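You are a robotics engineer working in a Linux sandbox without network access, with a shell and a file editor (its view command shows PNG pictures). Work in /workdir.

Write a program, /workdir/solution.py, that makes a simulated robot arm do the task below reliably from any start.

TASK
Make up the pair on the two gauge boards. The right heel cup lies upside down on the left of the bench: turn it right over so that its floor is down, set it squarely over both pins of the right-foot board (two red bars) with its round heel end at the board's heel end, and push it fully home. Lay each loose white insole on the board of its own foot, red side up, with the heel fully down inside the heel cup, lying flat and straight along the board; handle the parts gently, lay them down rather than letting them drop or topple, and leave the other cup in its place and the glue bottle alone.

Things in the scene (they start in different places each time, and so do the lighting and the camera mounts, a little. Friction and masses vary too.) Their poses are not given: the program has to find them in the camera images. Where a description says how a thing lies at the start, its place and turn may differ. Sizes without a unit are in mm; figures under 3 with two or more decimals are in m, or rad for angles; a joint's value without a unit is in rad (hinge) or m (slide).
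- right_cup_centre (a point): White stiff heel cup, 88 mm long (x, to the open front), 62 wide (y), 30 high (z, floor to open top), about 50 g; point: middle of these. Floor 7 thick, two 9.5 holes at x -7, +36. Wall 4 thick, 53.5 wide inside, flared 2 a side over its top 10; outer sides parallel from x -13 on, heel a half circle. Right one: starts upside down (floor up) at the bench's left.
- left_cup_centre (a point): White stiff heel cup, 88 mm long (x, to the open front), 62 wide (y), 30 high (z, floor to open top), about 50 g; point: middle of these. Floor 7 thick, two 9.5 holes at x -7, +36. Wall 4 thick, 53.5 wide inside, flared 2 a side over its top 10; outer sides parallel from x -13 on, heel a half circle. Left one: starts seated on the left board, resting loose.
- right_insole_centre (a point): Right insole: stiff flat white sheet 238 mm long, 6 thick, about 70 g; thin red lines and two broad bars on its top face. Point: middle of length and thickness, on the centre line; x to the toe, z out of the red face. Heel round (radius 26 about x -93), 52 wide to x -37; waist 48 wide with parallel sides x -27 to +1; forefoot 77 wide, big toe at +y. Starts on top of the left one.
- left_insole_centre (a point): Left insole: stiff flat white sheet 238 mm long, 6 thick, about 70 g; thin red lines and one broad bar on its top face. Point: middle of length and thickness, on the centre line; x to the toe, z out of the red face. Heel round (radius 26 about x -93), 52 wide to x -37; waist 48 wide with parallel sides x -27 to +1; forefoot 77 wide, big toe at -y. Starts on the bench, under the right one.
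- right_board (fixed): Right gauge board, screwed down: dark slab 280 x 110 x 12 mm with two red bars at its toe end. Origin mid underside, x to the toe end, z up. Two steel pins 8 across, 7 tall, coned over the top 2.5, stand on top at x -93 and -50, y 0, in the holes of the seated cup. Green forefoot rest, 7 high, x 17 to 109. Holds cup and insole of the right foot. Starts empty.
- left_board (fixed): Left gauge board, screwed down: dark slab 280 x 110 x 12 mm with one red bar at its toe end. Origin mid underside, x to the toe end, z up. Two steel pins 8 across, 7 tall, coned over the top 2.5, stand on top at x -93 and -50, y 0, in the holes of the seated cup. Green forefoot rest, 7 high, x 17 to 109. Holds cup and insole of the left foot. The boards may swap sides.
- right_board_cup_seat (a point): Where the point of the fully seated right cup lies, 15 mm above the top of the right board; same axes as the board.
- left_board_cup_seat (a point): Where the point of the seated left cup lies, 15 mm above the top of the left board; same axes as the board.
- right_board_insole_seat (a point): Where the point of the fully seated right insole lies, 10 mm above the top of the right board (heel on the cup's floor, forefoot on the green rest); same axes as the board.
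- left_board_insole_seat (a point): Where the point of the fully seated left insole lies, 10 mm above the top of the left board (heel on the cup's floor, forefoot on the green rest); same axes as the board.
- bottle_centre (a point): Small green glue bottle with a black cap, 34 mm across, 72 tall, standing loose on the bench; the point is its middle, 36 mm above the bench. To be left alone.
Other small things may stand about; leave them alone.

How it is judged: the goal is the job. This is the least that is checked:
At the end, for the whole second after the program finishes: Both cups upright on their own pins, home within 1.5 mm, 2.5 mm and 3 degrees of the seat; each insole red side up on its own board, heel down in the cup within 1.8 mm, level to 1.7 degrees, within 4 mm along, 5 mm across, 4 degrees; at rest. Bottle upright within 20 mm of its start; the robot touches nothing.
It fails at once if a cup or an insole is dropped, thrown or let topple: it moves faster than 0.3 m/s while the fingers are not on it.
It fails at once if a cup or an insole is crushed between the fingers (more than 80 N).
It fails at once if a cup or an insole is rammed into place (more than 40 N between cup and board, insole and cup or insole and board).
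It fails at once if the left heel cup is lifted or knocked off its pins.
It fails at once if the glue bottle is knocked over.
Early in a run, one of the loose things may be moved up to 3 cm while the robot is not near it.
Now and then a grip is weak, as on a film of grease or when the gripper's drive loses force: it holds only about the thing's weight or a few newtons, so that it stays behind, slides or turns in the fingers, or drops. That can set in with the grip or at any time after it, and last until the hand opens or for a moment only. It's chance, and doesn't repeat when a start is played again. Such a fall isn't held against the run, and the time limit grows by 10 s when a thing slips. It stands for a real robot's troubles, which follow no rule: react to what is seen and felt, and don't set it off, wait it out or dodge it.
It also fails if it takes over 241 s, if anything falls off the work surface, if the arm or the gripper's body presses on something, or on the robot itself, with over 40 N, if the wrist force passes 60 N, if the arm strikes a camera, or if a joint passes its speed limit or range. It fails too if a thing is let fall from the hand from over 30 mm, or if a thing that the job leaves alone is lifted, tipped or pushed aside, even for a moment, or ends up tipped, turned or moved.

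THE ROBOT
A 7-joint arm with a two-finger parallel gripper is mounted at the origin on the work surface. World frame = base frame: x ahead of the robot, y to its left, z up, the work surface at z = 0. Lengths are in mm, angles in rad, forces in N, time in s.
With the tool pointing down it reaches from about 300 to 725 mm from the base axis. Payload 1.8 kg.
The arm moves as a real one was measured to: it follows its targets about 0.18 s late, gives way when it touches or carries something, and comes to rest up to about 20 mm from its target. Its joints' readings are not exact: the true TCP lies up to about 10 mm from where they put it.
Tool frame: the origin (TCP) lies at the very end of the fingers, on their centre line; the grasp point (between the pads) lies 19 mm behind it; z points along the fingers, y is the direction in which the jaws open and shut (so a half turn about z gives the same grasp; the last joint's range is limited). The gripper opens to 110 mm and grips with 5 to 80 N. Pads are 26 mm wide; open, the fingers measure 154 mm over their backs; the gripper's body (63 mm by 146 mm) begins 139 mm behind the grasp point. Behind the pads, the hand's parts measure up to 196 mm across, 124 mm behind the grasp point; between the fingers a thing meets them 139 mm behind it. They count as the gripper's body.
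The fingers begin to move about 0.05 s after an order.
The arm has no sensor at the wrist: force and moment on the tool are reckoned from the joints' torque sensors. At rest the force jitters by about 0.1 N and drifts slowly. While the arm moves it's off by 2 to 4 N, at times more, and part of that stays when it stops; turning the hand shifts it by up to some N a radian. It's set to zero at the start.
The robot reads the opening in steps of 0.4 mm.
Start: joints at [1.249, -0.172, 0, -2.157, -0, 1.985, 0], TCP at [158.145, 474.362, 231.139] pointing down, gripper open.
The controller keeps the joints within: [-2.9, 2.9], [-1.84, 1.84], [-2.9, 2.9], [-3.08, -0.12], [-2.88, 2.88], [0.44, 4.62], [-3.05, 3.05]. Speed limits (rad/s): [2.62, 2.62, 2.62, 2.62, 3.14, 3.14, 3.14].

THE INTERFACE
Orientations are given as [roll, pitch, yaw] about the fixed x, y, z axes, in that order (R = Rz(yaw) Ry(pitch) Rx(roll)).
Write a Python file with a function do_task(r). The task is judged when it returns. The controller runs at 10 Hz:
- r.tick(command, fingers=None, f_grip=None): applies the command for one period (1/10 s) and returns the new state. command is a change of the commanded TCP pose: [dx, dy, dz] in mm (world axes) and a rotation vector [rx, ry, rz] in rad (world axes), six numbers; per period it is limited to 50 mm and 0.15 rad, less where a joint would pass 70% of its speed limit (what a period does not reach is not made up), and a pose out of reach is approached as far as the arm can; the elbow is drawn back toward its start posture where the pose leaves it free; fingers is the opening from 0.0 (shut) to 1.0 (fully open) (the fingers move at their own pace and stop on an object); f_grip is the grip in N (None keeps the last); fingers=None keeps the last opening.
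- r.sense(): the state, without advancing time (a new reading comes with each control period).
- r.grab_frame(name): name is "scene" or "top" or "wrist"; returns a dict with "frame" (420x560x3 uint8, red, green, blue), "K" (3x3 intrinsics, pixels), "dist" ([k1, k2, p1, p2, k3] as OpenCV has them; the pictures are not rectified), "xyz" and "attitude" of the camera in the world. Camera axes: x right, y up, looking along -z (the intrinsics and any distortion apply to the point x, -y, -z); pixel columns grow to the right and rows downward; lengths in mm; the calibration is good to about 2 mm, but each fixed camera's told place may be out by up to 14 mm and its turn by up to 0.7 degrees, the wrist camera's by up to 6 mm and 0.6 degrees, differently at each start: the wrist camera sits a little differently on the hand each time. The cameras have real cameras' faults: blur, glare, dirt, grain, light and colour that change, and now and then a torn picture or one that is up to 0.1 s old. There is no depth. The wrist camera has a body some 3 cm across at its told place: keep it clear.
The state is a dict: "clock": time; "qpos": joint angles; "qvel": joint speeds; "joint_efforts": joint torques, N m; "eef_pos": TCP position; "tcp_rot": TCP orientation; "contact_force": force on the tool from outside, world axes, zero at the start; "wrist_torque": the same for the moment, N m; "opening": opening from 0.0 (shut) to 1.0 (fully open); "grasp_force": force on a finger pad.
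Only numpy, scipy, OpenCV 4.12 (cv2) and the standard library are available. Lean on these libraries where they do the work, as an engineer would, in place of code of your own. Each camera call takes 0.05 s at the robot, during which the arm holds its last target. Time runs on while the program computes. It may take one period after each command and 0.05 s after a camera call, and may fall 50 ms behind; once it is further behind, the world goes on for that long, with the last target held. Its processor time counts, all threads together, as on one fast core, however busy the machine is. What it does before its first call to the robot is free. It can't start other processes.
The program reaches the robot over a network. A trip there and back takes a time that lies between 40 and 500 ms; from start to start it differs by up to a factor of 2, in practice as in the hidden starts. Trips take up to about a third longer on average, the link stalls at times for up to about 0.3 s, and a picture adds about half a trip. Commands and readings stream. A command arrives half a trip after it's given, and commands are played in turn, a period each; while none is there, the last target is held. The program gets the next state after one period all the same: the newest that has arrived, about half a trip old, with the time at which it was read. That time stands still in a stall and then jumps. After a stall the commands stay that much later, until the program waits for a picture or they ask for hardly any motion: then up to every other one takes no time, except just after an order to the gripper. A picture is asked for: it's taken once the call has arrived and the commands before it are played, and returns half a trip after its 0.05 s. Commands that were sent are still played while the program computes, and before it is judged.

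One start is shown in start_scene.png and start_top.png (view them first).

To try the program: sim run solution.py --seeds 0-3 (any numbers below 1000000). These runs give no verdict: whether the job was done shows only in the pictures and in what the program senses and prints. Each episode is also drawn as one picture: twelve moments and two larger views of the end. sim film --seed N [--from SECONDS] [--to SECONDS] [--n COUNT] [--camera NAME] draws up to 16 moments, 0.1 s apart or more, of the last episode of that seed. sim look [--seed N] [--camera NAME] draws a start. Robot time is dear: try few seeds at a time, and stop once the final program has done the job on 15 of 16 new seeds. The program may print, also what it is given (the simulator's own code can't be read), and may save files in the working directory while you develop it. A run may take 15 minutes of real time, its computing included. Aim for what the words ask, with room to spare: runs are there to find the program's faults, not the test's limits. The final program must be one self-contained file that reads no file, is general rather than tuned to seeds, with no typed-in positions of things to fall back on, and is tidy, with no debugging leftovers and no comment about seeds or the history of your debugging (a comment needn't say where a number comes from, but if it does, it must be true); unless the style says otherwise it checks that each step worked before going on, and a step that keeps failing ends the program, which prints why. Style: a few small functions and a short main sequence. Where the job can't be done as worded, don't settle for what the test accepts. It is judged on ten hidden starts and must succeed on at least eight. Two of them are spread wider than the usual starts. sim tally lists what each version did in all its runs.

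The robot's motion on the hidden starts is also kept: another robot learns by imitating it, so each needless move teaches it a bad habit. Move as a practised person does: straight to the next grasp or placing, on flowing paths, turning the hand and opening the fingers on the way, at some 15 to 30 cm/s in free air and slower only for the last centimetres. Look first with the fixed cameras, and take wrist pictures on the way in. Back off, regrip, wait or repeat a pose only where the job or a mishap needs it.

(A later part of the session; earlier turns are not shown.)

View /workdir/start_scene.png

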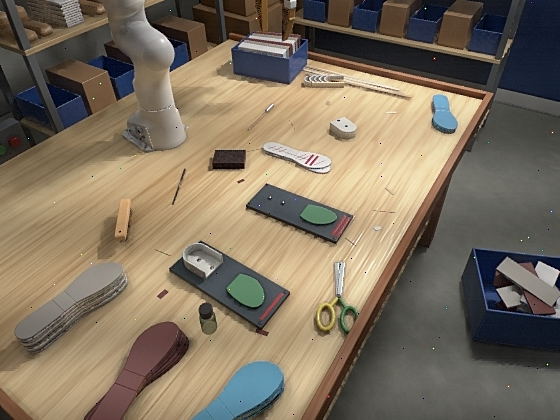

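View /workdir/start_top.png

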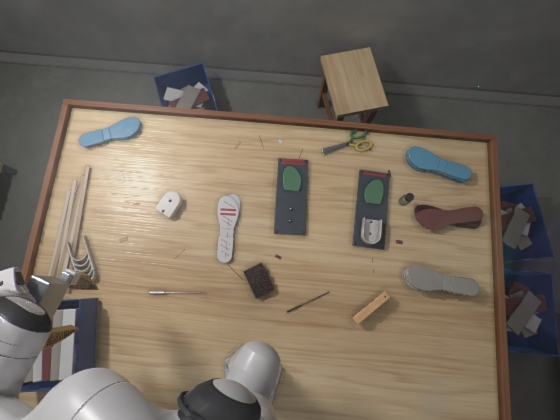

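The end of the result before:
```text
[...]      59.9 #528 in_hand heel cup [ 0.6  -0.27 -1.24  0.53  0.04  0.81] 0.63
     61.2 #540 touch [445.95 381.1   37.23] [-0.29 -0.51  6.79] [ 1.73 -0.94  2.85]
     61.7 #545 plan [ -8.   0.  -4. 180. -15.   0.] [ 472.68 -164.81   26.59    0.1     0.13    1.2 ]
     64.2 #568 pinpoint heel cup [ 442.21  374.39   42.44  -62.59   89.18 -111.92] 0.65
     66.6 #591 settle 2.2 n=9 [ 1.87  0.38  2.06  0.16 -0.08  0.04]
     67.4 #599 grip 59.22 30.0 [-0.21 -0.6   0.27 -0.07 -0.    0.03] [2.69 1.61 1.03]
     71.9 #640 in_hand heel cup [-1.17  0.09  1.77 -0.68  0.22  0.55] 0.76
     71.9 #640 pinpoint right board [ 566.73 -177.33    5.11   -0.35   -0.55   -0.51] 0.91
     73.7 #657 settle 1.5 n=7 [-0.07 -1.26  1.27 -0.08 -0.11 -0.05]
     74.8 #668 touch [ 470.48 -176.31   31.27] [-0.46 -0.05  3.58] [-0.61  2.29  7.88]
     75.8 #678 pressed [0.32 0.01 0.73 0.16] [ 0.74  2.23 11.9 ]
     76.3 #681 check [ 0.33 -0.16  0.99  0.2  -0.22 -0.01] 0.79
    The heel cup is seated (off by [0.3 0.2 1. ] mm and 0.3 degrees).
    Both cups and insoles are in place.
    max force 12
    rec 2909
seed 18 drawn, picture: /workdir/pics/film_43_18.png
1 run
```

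```bash
cd /workdir && python3 - <<'E'
import ast,re
s=open('solution.py').read();t=ast.parse(s)
names=[n.id for n in ast.walk(t) if isinstance(n,ast.Name) and isinstance(n.ctx,ast.Store)]+[n.name for n in ast.walk(t) if isinstance(n,(ast.FunctionDef,ast.ClassDef))]+[a.asname or a.name for n in ast.walk(t) if isinstance(n,(ast.Import,ast.ImportFrom)) for a in n.names]
print([n for n in set(names) if len(re.findall(r'\b%s\b'%n,s))<2])
print(sorted(((n.end_lineno-n.lineno,n.name) for n in ast.walk(t) if isinstance(n,ast.FunctionDef)))[-8:])
print(re.findall(r'note|seed|debug|open\(|\n\n\n\n',s))
E
grep -n '#' solution.py | grep -v -- '-----'; sed -n '/^class Arm/,/^# -* models/p' solution.py; sim run solution.py --seeds 100-103 2>&1 | cut -c1-150
```

```text
['do_task']
[(16, 'search'), (16, 'survey'), (18, 'find_again'), (19, 'plan_cup'), (20, 'facing'), (20, 'move'), (25, 'seat_part'), (29, 'fit')]
[]
80:# The arm's response, fitted to logged moves (SI units): springs, dampers and dry friction.
241:            # The controller has dropped part of a command: make it up.
306:# An edge point lies where two faces meet. `tint` weighs R, G, B so that its `face` side scores
307:# higher than what lies beyond; `thin` marks the middle of a drawn line instead of a step.
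316:# Outlines (anticlockwise, right foot) and markings, as measured in wrist pictures.
425:SURE, FOUND = 0.6, 0.35  # shares of a model's edges that a fit has to match
558:            # The last unknown is the width by which bright areas bleed into dark ones.
591:    # Distance shows only in the model's size, so start from several places along the line of sight.
644:TIP_MARGIN = 1.0  # keeps the fingertips off an insole that lies underneath
648:CLEAR_HEIGHT, HANGING_HEIGHT = 95, 130  # for the fingertips; a cup held by its heel hangs well below them
650:# `hover` (where the picture is taken) and `lead_in` (where the slow descent starts) are offsets from the
651:# seat in board axes; `leeway` bounds `off_seat`.
747:        # Leaning more than this at the seat would straighten the wrist, which makes the arm stiff and rough.
777:    if abs(held[1, 1]) > 0.5:  # held by floor and rim instead, it shows too few edges to be measured
809:    # Pictures give the height too roughly to part two thin sheets, so it is taken from a touch.
858:        # A hand that ends too low has slid down the part, which may well be home.
940:            # The fixed cameras' error, now known at one board, is much the same at the other.
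class Arm:
    """Makes the measured hand pose follow `goal`, allowing for the arm's lag and friction."""

    def __init__(self, robot):
        self.robot, self.state = robot, robot.sense()
        self.q = self.q_home = np.array(self.state["qpos"])
        self.goal = self.sent = self.hand
        self.trail = deque([self.goal], maxlen=8)
        self.trim, self.trim_under_way = np.zeros(6), np.zeros(6)
        self.rate, self.sliding = np.zeros(7), np.zeros(7)
        self.jaws, self.squeeze = JAW_TRAVEL, 20.0
        self.gripped_gap = self.gripped_at = None

    @property
    def hand(self):
        return framed(self.state["eef_pos"], Rotation.from_euler("xyz", self.state["tcp_rot"]).as_matrix())

    @property
    def gap(self):
        return self.state["opening"] * JAW_TRAVEL

    @property
    def force(self):
        return np.array(self.state["contact_force"])

    @property
    def velocity(self):
        return 1000 * kinematics(self.state["qpos"])[1][:3] @ self.state["qvel"]

    def can_reach(self, *poses):
        """Whether the hand can pass through these poses with room left in every joint."""
        q, here = self.q, self.goal
        for there in poses:
            leg = leg_between(here, there)
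            for share in np.linspace(0.07, 1.2, 17).clip(max=1):
                q = joints_toward(q, shifted(here, leg * share), self.q_home)
                if np.any(q < Q_MIN + 0.07) or np.any(q > Q_MAX - [0.1, 0.1, 0.1, 0.7, 0.1, 0.1, 0.1]):
                    return False
            here = there
        return True

    def retrim(self):
        """Integrate the hand's distance from the recent path, less the correction still under way."""
        hand = self.hand
        errors = np.array([between(hand, goal) for goal in [*self.trail, self.goal]])
        errors = np.linspace(errors[:-1], errors[1:], 5).reshape(-1, 6)
        error = errors[np.argmin(norm(errors * [1, 1, 1, 200, 200, 200], axis=1))]
        change = TRIM_GAIN * (np.clip(error, -TRIM_STEP, TRIM_STEP) - 1.15 * self.trim_under_way)
        self.trim_under_way = 0.64 * self.trim_under_way + change
        self.trim += change

    def lead(self, goal, correct, push):
        """How far the target must lead `goal` for the arm's springs to supply the torques needed."""
        J, Jf = kinematics(self.q)[1], kinematics(self.q, FLANGE_LENGTH)[1]
        J_inverse, pull = np.linalg.pinv(J), ELBOW_PULL * (self.q_home - self.q)
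        rate = 10 * (pull + J_inverse @ (between(self.goal, goal) * METRES - J @ pull))
        way = 0.6 * rate + correct * (J_inverse @ (between(self.hand, goal) * METRES) - 0.1 * self.state["qvel"])
        urge = np.tanh(way / 0.0012)
        self.sliding += 0.93 * (urge - (0.3 + 0.7 * abs(urge)) * self.sliding)
        torque = (SAG + 0.95 * FRICTION * self.sliding + 0.22 * (JOINT_DAMPER + Jf.T @ HAND_DAMPER @ Jf) @ rate
                  + HAND_MASS * 10 * Jf[:3].T @ Jf[:3] @ (rate - self.rate) + (HAND_WEIGHT - push) * J[2])
        self.rate = rate
        return J @ np.linalg.solve(JOINT_SPRING + Jf.T @ HAND_SPRING @ Jf, torque) / METRES

    def step(self, goal, correct=True, push=0.0):
        """One period toward `goal`, bearing down with `push` N; with correct=False the hand is left to yield."""
        self.q = joints_toward(self.state["qpos"], goal, self.state["qpos"])
        if correct:
            self.retrim()
        self.trim *= 1 - 0.035 * min(1, 2 * norm(self.rate))
        command = between(self.sent, shifted(goal, self.lead(goal, correct, push) + self.trim))
        command /= max(1, norm(command[:3]) / 48, norm(command[3:]) / 0.145)
        self.state = self.robot.tick(command, self.jaws / JAW_TRAVEL, self.squeeze)
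        self.sent, self.goal = shifted(self.sent, command), goal
        self.trail.append(goal)
        if self.gripped_gap and self.gap < self.gripped_gap - 5:
            raise Mishap("it slipped in the fingers")

    def move(self, *waypoints, speed=260.0):
        """Flow through the waypoints: each leg starts while the one before is dying away."""
        start, force = self.goal, self.force
        legs = [leg_between(a, b) for a, b in zip((start,) + waypoints, waypoints)]
        spans = np.array([0.6 + max(norm(leg[:3]) / speed, norm(leg[3:]) / 1.0) for leg in legs])
        begins = np.r_[0, np.cumsum(spans[:-1] - np.minimum(0.6 * np.minimum(spans[:-1], spans[1:]), 0.8))]

        def at(time):
            T = start
            for leg, begin, span in zip(legs, begins, spans):
                T = shifted(T, leg * progress(time - begin, span))
            return T

        time = 0.0
        while time < begins[-1] + spans[-1]:
            stride = np.linalg.pinv(kinematics(self.q)[1]) @ (between(self.goal, at(time + 0.1)) * METRES)
            time += 0.1 / np.clip(np.max(abs(stride) / Q_STEP), 1, 4)
            self.step(at(time))
            if norm(self.force - force) > 22:
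                self.relax()
                raise Mishap("the hand ran into something")

    def settle(self, across, upward, periods):
        """Hold the goal until the hand rests within so many mm of it, level and in height."""
        for _ in range(periods):
            error = between(self.hand, self.goal)
            if (norm(error[:2]) < across and abs(error[2]) < upward and norm(error[3:]) < 0.005 + across / 200
                    and norm(self.velocity) < 4 + 2 * min(across, upward)):
                return
            self.step(self.goal)
        if norm(self.velocity) < 10 and (norm(error[:3]) > 10 or norm(error[3:]) > 0.04):
            # The controller has dropped part of a command: make it up.
            self.sent = shifted(self.sent, -error)

    def touch(self, depth, speed=15.0):
        """Lower the hand by at most `depth` until it feels a support."""
        readings = deque([self.force[2]], maxlen=12)
        for _ in range(round(10 * depth / speed)):
            self.step(raised(self.goal, -speed / 10))
            if self.force[2] - np.median(readings) > 2.8 and self.velocity[2] > -speed / 2:
                return
            readings.append(self.force[2])
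        raise Mishap("the hand met no support")

    def press(self, force):
        """Bear straight down with `force` until the hand stops sinking."""
        for period in range(25):
            self.goal = raised(self.goal, self.hand[2, 3] - self.goal[2, 3])
            self.step(self.goal, correct=False, push=min(force, 6 + 3 * period))
            if period > 4 + force / 6 and self.velocity[2] > -1.5:
                return

    def relax(self):
        """Take the place where the hand is for its goal, and only rest it on what it touches."""
        self.goal, self.rate = self.hand, np.zeros(7)
        self.trail.append(self.goal)
        for _ in range(2):
            self.step(self.goal, correct=False, push=REST_FORCE)

    def close_on(self, width):
        """Close the fingers, gently as far as `width`, until they stop."""
        gaps = {}
        for _ in range(20):
            self.jaws = self.jaws - 7 if self.jaws > width else 0.0
            self.step(self.goal, correct=False)
            gaps[self.state["clock"]] = self.gap
            if self.gap < width + 2 and len(gaps) > 2 and np.ptp(list(gaps.values())[-2:]) < 0.5:
                return

    def grip(self, width, force):
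        """Take hold of a part `width` wide; a grip that feels weak is opened and made again."""
        self.squeeze, self.gripped_at = force, self.goal
        for _ in range(3):
            self.close_on(width)
            if not -10 < self.gap - width < 2:
                raise Mishap(f"the fingers closed to {self.gap:.0f} mm on a part {width:.0f} wide")
            if self.state["grasp_force"] > force / 2:
                self.gripped_gap = self.gap
                return
            print("The grip feels weak; taking hold again.")
            self.jaws = width + 20
            for _ in range(5):
                self.step(self.goal, correct=False)
        raise Mishap("the grip stays weak")

    def release(self, gap):
        self.jaws, self.gripped_gap, self.gripped_at = gap, None, None
        clear = min(self.gap + 8, gap - 1)
        for _ in range(15):
            if self.gap > clear:
                break
            self.step(self.goal, correct=False, push=REST_FORCE)


# ---------------------------------------------------------------- models of the things
seed 100: ran (58.8 s, 1.75 s of it while the program computed)
  peaks (forces smoothed over 0.04 s; joint_speed as a share of its limit): {'wrist_N': 14.46, 'joint_speed': 0.45}
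  printed:
    The heel cup is seated (off by [0.5 0.3 2. ] mm and 0.4 degrees).
    The right insole is seated (off by [ 1.3  1.1 -1.7] mm and 0.4 degrees).
    The left insole is seated (off by [ 1.4  0.1 -2.6] mm and 0.7 degrees).
    Both cups and insoles are in place.
seed 101: ran (62.1 s, 1.77 s of it while the program computed)
  peaks (forces smoothed over 0.04 s; joint_speed as a share of its limit): {'wrist_N': 9.57, 'joint_speed': 0.45}
  printed:
    The heel cup is seated (off by [0.4 0.  2.1] mm and 0.3 degrees).
    The right insole is seated (off by [ 0.9  0.1 -2.7] mm and 0.1 degrees).
    The left insole is seated (off by [ 0.4  0.8 -2.2] mm and 0.3 degrees).
    Both cups and insoles are in place.
seed 102: ran (75.46 s, 4.24 s of it while the program computed)
  peaks (forces smoothed over 0.04 s; joint_speed as a share of its limit): {'wrist_N': 8.9, 'joint_speed': 0.45}
  printed:
    Mishap with the heel cup: it slipped in the fingers.
    The heel cup is seated (off by [0.6 0.6 1.2] mm and 0.6 degrees).
    The right insole is seated (off by [ 1.2  0.5 -1.1] mm and 0.7 degrees).
    The left insole is seated (off by [ 0.4  0.4 -1.6] mm and 0.2 degrees).
    Both cups and insoles are in place.
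seed 103: ran (59.88 s, 1.85 s of it while the program computed)
  peaks (forces smoothed over 0.04 s; joint_speed as a share of its limit): {'wrist_N': 10.24, 'joint_speed': 0.46}
  printed:
    The heel cup is seated (off by [ 0.9  0.7 -0. ] mm and 0.5 degrees).
    The right insole is seated (off by [ 1.2  0.2 -0.4] mm and 0.8 degrees).
    The left insole is seated (off by [ 0.6  0.6 -0.7] mm and 0.5 degrees).
    Both cups and insoles are in place.
seed 100 drawn, picture: /workdir/pics/film_47_100.png
seed 101 drawn, picture: /workdir/pics/film_47_101.png
seed 102 drawn, picture: /workdir/pics/film_47_102.png
seed 103 drawn, picture: /workdir/pics/film_47_103.png
4 run
```

View /workdir/pics/film_47_102.png

```bash
cd /workdir && sim film --seed 102 --from 6.5 --to 14 --n 16 --camera wrist
```

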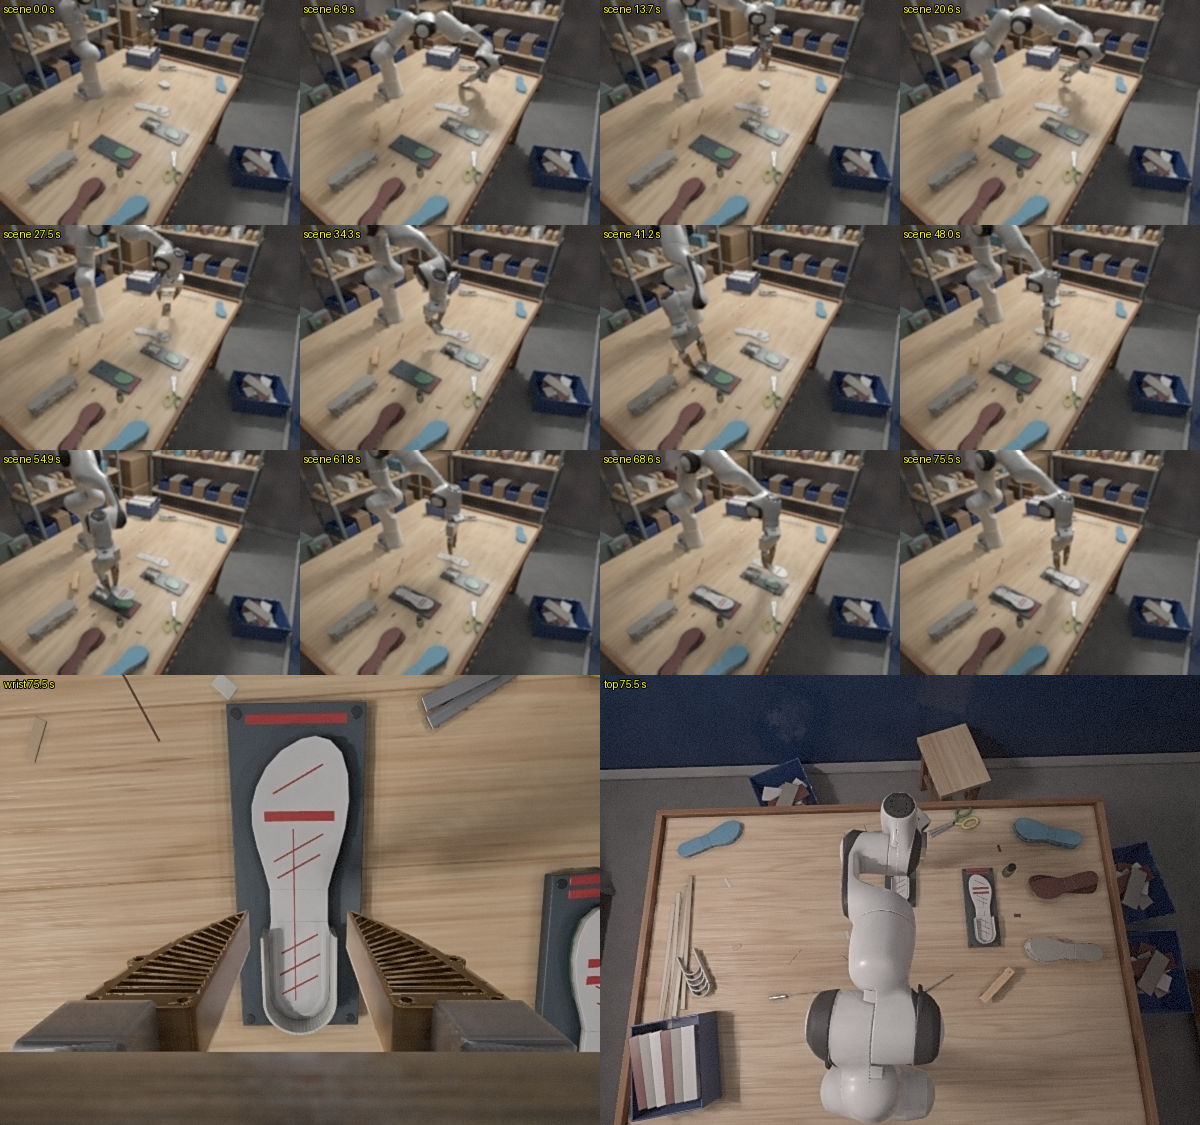

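```text
picture: /workdir/pics/part_4_102.png
```

View /workdir/pics/part_4_102.png

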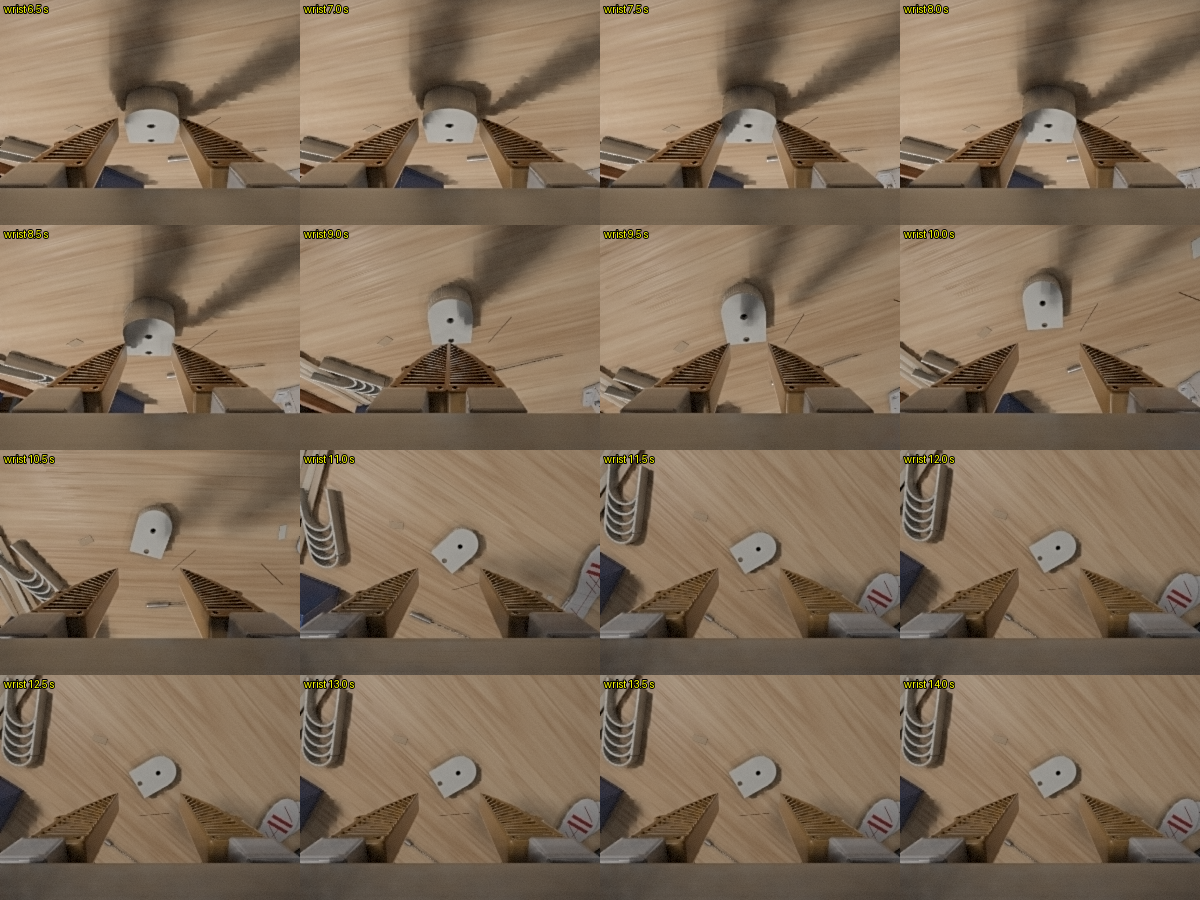

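```bash
cd /workdir && md5sum solution.py; sim run solution.py --seeds 104-109 2>&1 | cut -c1-150
```

```text
f2ea332b88e1feab478a028b24ce6da3  solution.py
seed 104: ran (69.9 s, 2.81 s of it while the program computed)
  peaks (forces smoothed over 0.04 s; joint_speed as a share of its limit): {'wrist_N': 10.94, 'joint_speed': 0.44}
  printed:
    The heel cup is seated (off by [0.5 0.1 1.2] mm and 0.6 degrees).
    The right insole is seated (off by [ 0.8  0.1 -2.9] mm and 0.3 degrees).
    Mishap with the left insole: it slipped in the fingers.
    The left insole is seated (off by [ 1.   0.4 -2.8] mm and 0.9 degrees).
    Both cups and insoles are in place.
seed 105: ran (61.51 s, 1.88 s of it while the program computed)
  peaks (forces smoothed over 0.04 s; joint_speed as a share of its limit): {'wrist_N': 10.67, 'joint_speed': 0.45}
  printed:
    The heel cup is seated (off by [0.8 0.6 0.9] mm and 0.7 degrees).
    The right insole is seated (off by [ 0.6  0.8 -1.6] mm and 0.8 degrees).
    The left insole is seated (off by [ 0.6  0.8 -1.6] mm and 0.2 degrees).
    Both cups and insoles are in place.
seed 106: ran (71.93 s, 4.71 s of it while the program computed)
  peaks (forces smoothed over 0.04 s; joint_speed as a share of its limit): {'wrist_N': 10.14, 'joint_speed': 0.44}
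  printed:
    Mishap with the heel cup: it slipped in the fingers.
    The grip feels weak; taking hold again.
    The heel cup is seated (off by [0.2 0.1 1.1] mm and 0.6 degrees).
    The right insole is seated (off by [ 0.   0.1 -1.8] mm and 0.5 degrees).
    The left insole is seated (off by [ 0.8  0.  -0.6] mm and 0.6 degrees).
    Both cups and insoles are in place.
seed 107: ran (60.79 s, 1.76 s of it while the program computed)
  peaks (forces smoothed over 0.04 s; joint_speed as a share of its limit): {'wrist_N': 10.61, 'joint_speed': 0.49}
  printed:
    The heel cup is seated (off by [0.2 0.1 2.5] mm and 0.4 degrees).
    The right insole is seated (off by [ 0.5  0.8 -1.5] mm and 0.5 degrees).
    The left insole is seated (off by [ 1.3  0.6 -3.1] mm and 0.7 degrees).
    Both cups and insoles are in place.
seed 108: ran (63.96 s, 1.91 s of it while the program computed)
  peaks (forces smoothed over 0.04 s; joint_speed as a share of its limit): {'wrist_N': 10.53, 'joint_speed': 0.47}
  printed:
    The heel cup is seated (off by [0.4 0.4 1.5] mm and 0.5 degrees).
    The right insole is seated (off by [ 1.1  0.7 -2.1] mm and 0.2 degrees).
    The left insole is seated (off by [ 1.6  0.2 -2. ] mm and 1.0 degrees).
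    Both cups and insoles are in place.
seed 109: ran (59.0 s, 1.84 s of it while the program computed)
  peaks (forces smoothed over 0.04 s; joint_speed as a share of its limit): {'wrist_N': 8.28, 'joint_speed': 0.45}
  printed:
    The heel cup is seated (off by [0.4 1.1 1.1] mm and 0.5 degrees).
    The right insole is seated (off by [ 2.9  1.  -1.9] mm and 0.5 degrees).
    The left insole is seated (off by [ 0.7  0.3 -1.7] mm and 0.2 degrees).
    Both cups and insoles are in place.
seed 104 drawn, picture: /workdir/pics/film_53_104.png
seed 105 drawn, picture: /workdir/pics/film_53_105.png
seed 106 drawn, picture: /workdir/pics/film_53_106.png
seed 107 drawn, picture: /workdir/pics/film_53_107.png
seed 108 drawn, picture: /workdir/pics/film_53_108.png
seed 109 drawn, picture: /workdir/pics/film_53_109.png
6 run
```

```bash
cd /workdir && sim film --seed 104 --from 47.5 --to 53 --n 12 --camera wrist; sim run solution.py --seeds 110-115 2>&1 | cut -c1-150
```

```text
picture: /workdir/pics/part_5_104.png
seed 110: ran (64.17 s, 1.8 s of it while the program computed)
  peaks (forces smoothed over 0.04 s; joint_speed as a share of its limit): {'wrist_N': 12.34, 'joint_speed': 0.46}
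  printed:
    The heel cup is seated (off by [0.3 0.8 1. ] mm and 0.4 degrees).
    The right insole is seated (off by [ 1.9  0.4 -2.3] mm and 0.5 degrees).
    The left insole is seated (off by [ 1.4  0.5 -2.2] mm and 0.2 degrees).
    Both cups and insoles are in place.
seed 111: ran (63.1 s, 1.84 s of it while the program computed)
  peaks (forces smoothed over 0.04 s; joint_speed as a share of its limit): {'wrist_N': 10.39, 'joint_speed': 0.48}
  printed:
    The heel cup is seated (off by [0.2 0.  1.7] mm and 0.4 degrees).
    The right insole is seated (off by [ 1.6  1.1 -2.7] mm and 0.4 degrees).
    The left insole is seated (off by [ 0.7  1.2 -2.1] mm and 0.3 degrees).
    Both cups and insoles are in place.
seed 112: ran (62.99 s, 1.84 s of it while the program computed)
  peaks (forces smoothed over 0.04 s; joint_speed as a share of its limit): {'wrist_N': 11.92, 'joint_speed': 0.47}
  printed:
    The heel cup is seated (off by [0.7 0.3 1.6] mm and 0.6 degrees).
    The right insole is seated (off by [ 0.9  0.2 -2.4] mm and 0.2 degrees).
    The left insole is seated (off by [ 1.4  0.4 -3.3] mm and 0.7 degrees).
    Both cups and insoles are in place.
seed 113: ran (64.92 s, 1.77 s of it while the program computed)
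  peaks (forces smoothed over 0.04 s; joint_speed as a share of its limit): {'wrist_N': 9.82, 'joint_speed': 0.45}
  printed:
    The heel cup is seated (off by [0.7 0.6 0.7] mm and 0.7 degrees).
    The right insole is seated (off by [ 1.   0.4 -1.2] mm and 0.8 degrees).
    The left insole is seated (off by [ 1.1  0.4 -1.4] mm and 0.4 degrees).
    Both cups and insoles are in place.
seed 114: ran (59.61 s, 2.01 s of it while the program computed)
  peaks (forces smoothed over 0.04 s; joint_speed as a share of its limit): {'wrist_N': 11.42, 'joint_speed': 0.46}
  printed:
    The heel cup is seated (off by [0.1 0.5 1.2] mm and 0.4 degrees).
    The right insole is seated (off by [ 0.8  0.7 -0.9] mm and 0.2 degrees).
    The left insole is seated (off by [ 0.9  0.6 -1.2] mm and 0.3 degrees).
    Both cups and insoles are in place.
seed 115: ran (60.23 s, 1.82 s of it while the program computed)
  peaks (forces smoothed over 0.04 s; joint_speed as a share of its limit): {'wrist_N': 10.63, 'joint_speed': 0.49}
  printed:
    The heel cup is seated (off by [0.2 0.4 1.6] mm and 0.7 degrees).
    The right insole is seated (off by [ 0.7  0.4 -1. ] mm and 0.3 degrees).
    The left insole is seated (off by [ 1.1  0.4 -2.4] mm and 0.3 degrees).
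    Both cups and insoles are in place.
seed 110 drawn, picture: /workdir/pics/film_59_110.png
seed 111 drawn, picture: /workdir/pics/film_59_111.png
seed 112 drawn, picture: /workdir/pics/film_59_112.png
seed 113 drawn, picture: /workdir/pics/film_59_113.png
seed 114 drawn, picture: /workdir/pics/film_59_114.png
seed 115 drawn, picture: /workdir/pics/film_59_115.png
6 run
```

```bash
cd /workdir && python3 - <<'E'
import cv2,glob,numpy as np
T=[]
for s in range(100,116):
    im=cv2.imread(glob.glob('pics/film_*_%d.png'%s)[0]);t=np.hstack([im[675:1075,190:410],cv2.resize(im[790:1000,850:1060],(400,400))[:,:]]);cv2.putText(t,str(s),(5,390),0,.8,(0,255,255),2);T.append(t)
cv2.imwrite('d/a.png',cv2.resize(np.vstack([np.hstack(T[i:i+4]) for i in range(0,16,4)]),None,fx=.8,fy=.8,interpolation=cv2.INTER_AREA))
E
sim tally | cut -c1-170; md5sum solution.py; sim film --seed 106 --from 6.5 --to 22 --n 16 --camera wrist
```

View /workdir/d/a.png

View /workdir/pics/part_5_104.png

```text
versions 1-4: 18 runs
version 5, dev.py: 1 runs, on seeds 1; peak wrist force 12 N, highest fall 0 mm, largest shift of a thing to be left alone 0 mm
version 6, dev.py: 2 runs, on seeds 1-2; peak wrist force 20 N, highest fall 0 mm, largest shift of a thing to be left alone 0 mm
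version 7, dev.py: 4 runs, on seeds 3-6; peak wrist force 0 N, highest fall 0 mm, largest shift of a thing to be left alone 0 mm
version 8, dev.py: 4 runs, on seeds 3-6; peak wrist force 42 N, highest fall 0 mm, largest shift of a thing to be left alone 0 mm
version 9, dev.py: 4 runs, on seeds 6-9; peak wrist force 15 N, highest fall 0 mm, largest shift of a thing to be left alone 0 mm
version 10, dev.py: 4 runs, on seeds 10-13; peak wrist force 12 N, highest fall 0 mm, largest shift of a thing to be left alone 0 mm
version 11, drop.py: 2 runs, on seeds 14-15; peak wrist force 13 N, highest fall 56 mm, largest shift of a thing to be left alone 0 mm
version 12, drop2.py: 1 runs, on seeds 14; peak wrist force 14 N, highest fall 59 mm, largest shift of a thing to be left alone 0 mm
version 13, drop.py: 1 runs, on seeds 16; peak wrist force 11 N, highest fall 69 mm, largest shift of a thing to be left alone 0 mm
version 14, drop.py: 1 runs, on seeds 17; peak wrist force 11 N, highest fall 0 mm, largest shift of a thing to be left alone 0 mm
version 15, drop.py: 1 runs, on seeds 18; peak wrist force 12 N, highest fall 0 mm, largest shift of a thing to be left alone 0 mm
version 16, solution.py as it stands: 16 runs, on seeds 100-115; peak wrist force 14 N, highest fall 0 mm, largest shift of a thing to be left alone 0 mm
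f2ea332b88e1feab478a028b24ce6da3  solution.py
picture: /workdir/pics/part_6_106.png
```

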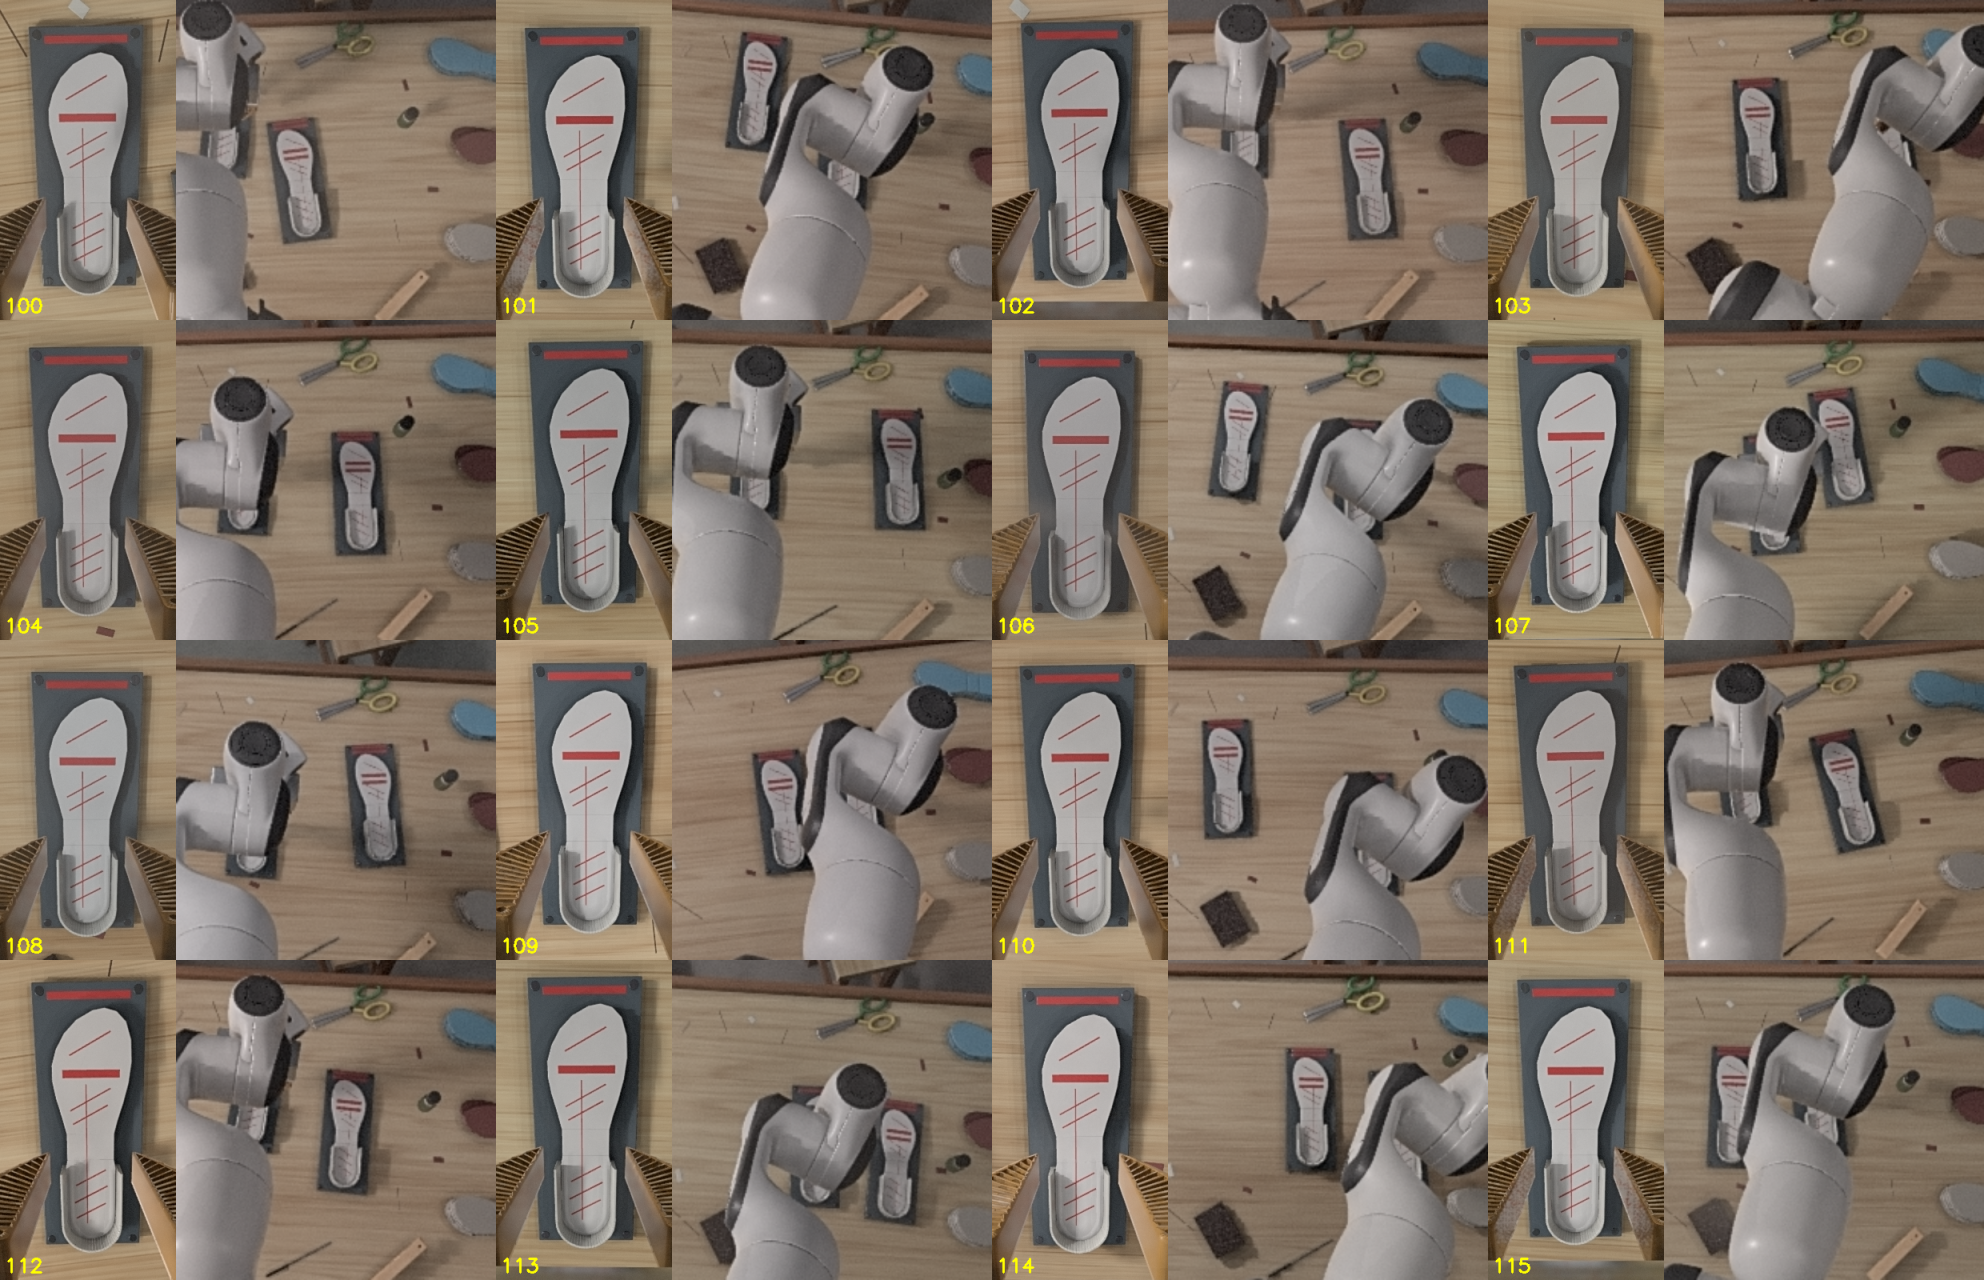

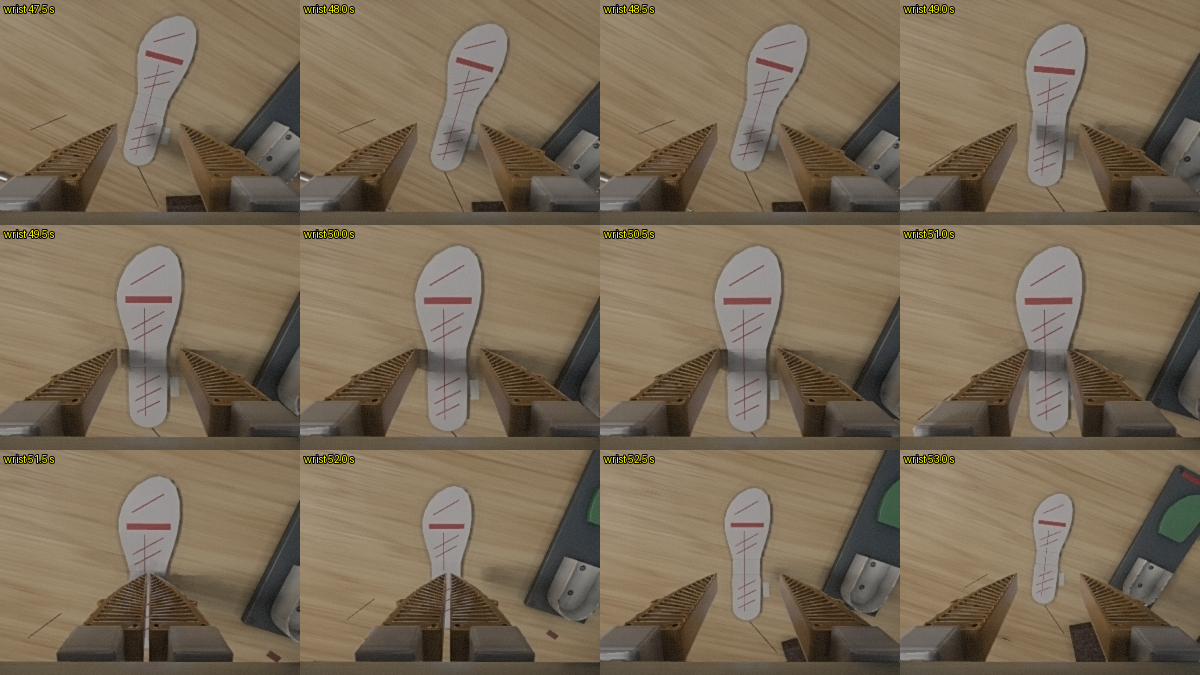

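View /workdir/pics/part_6_106.png

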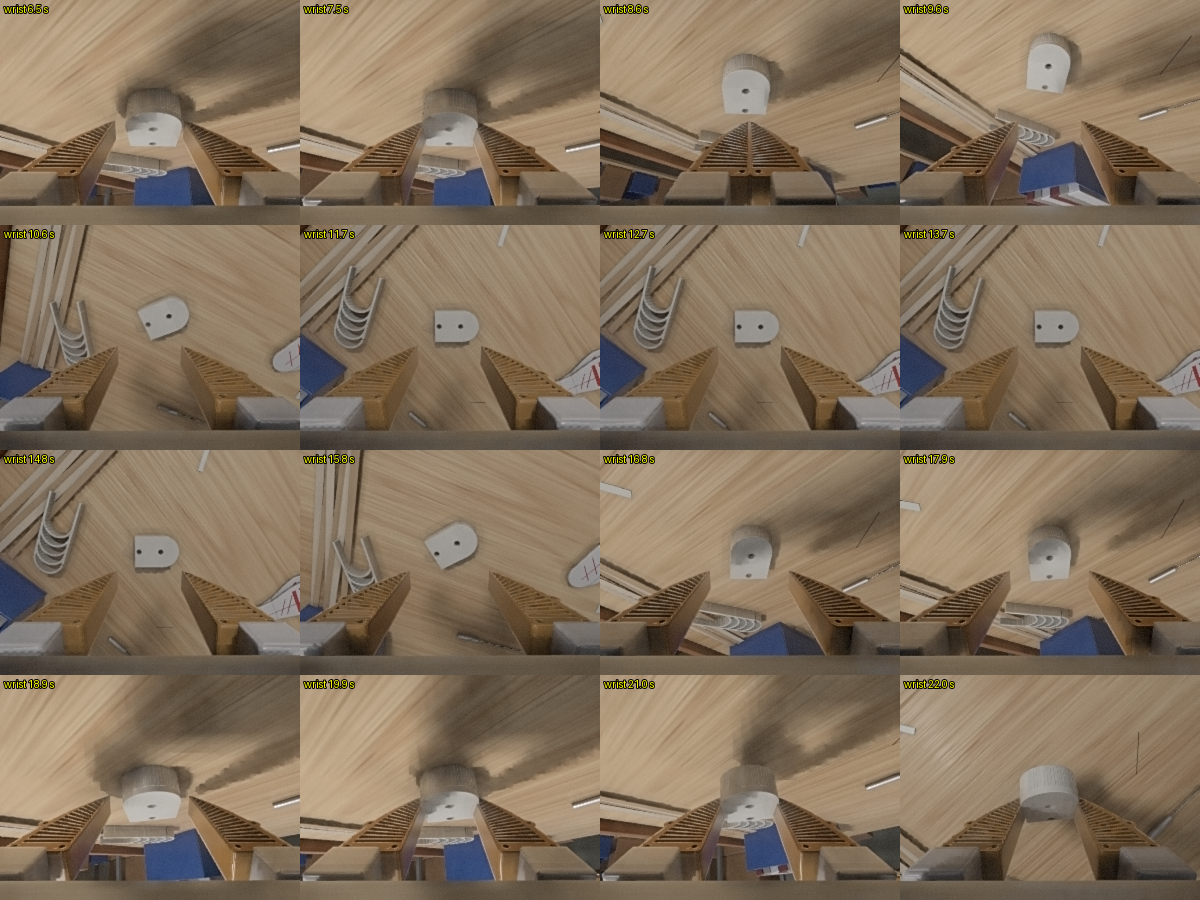

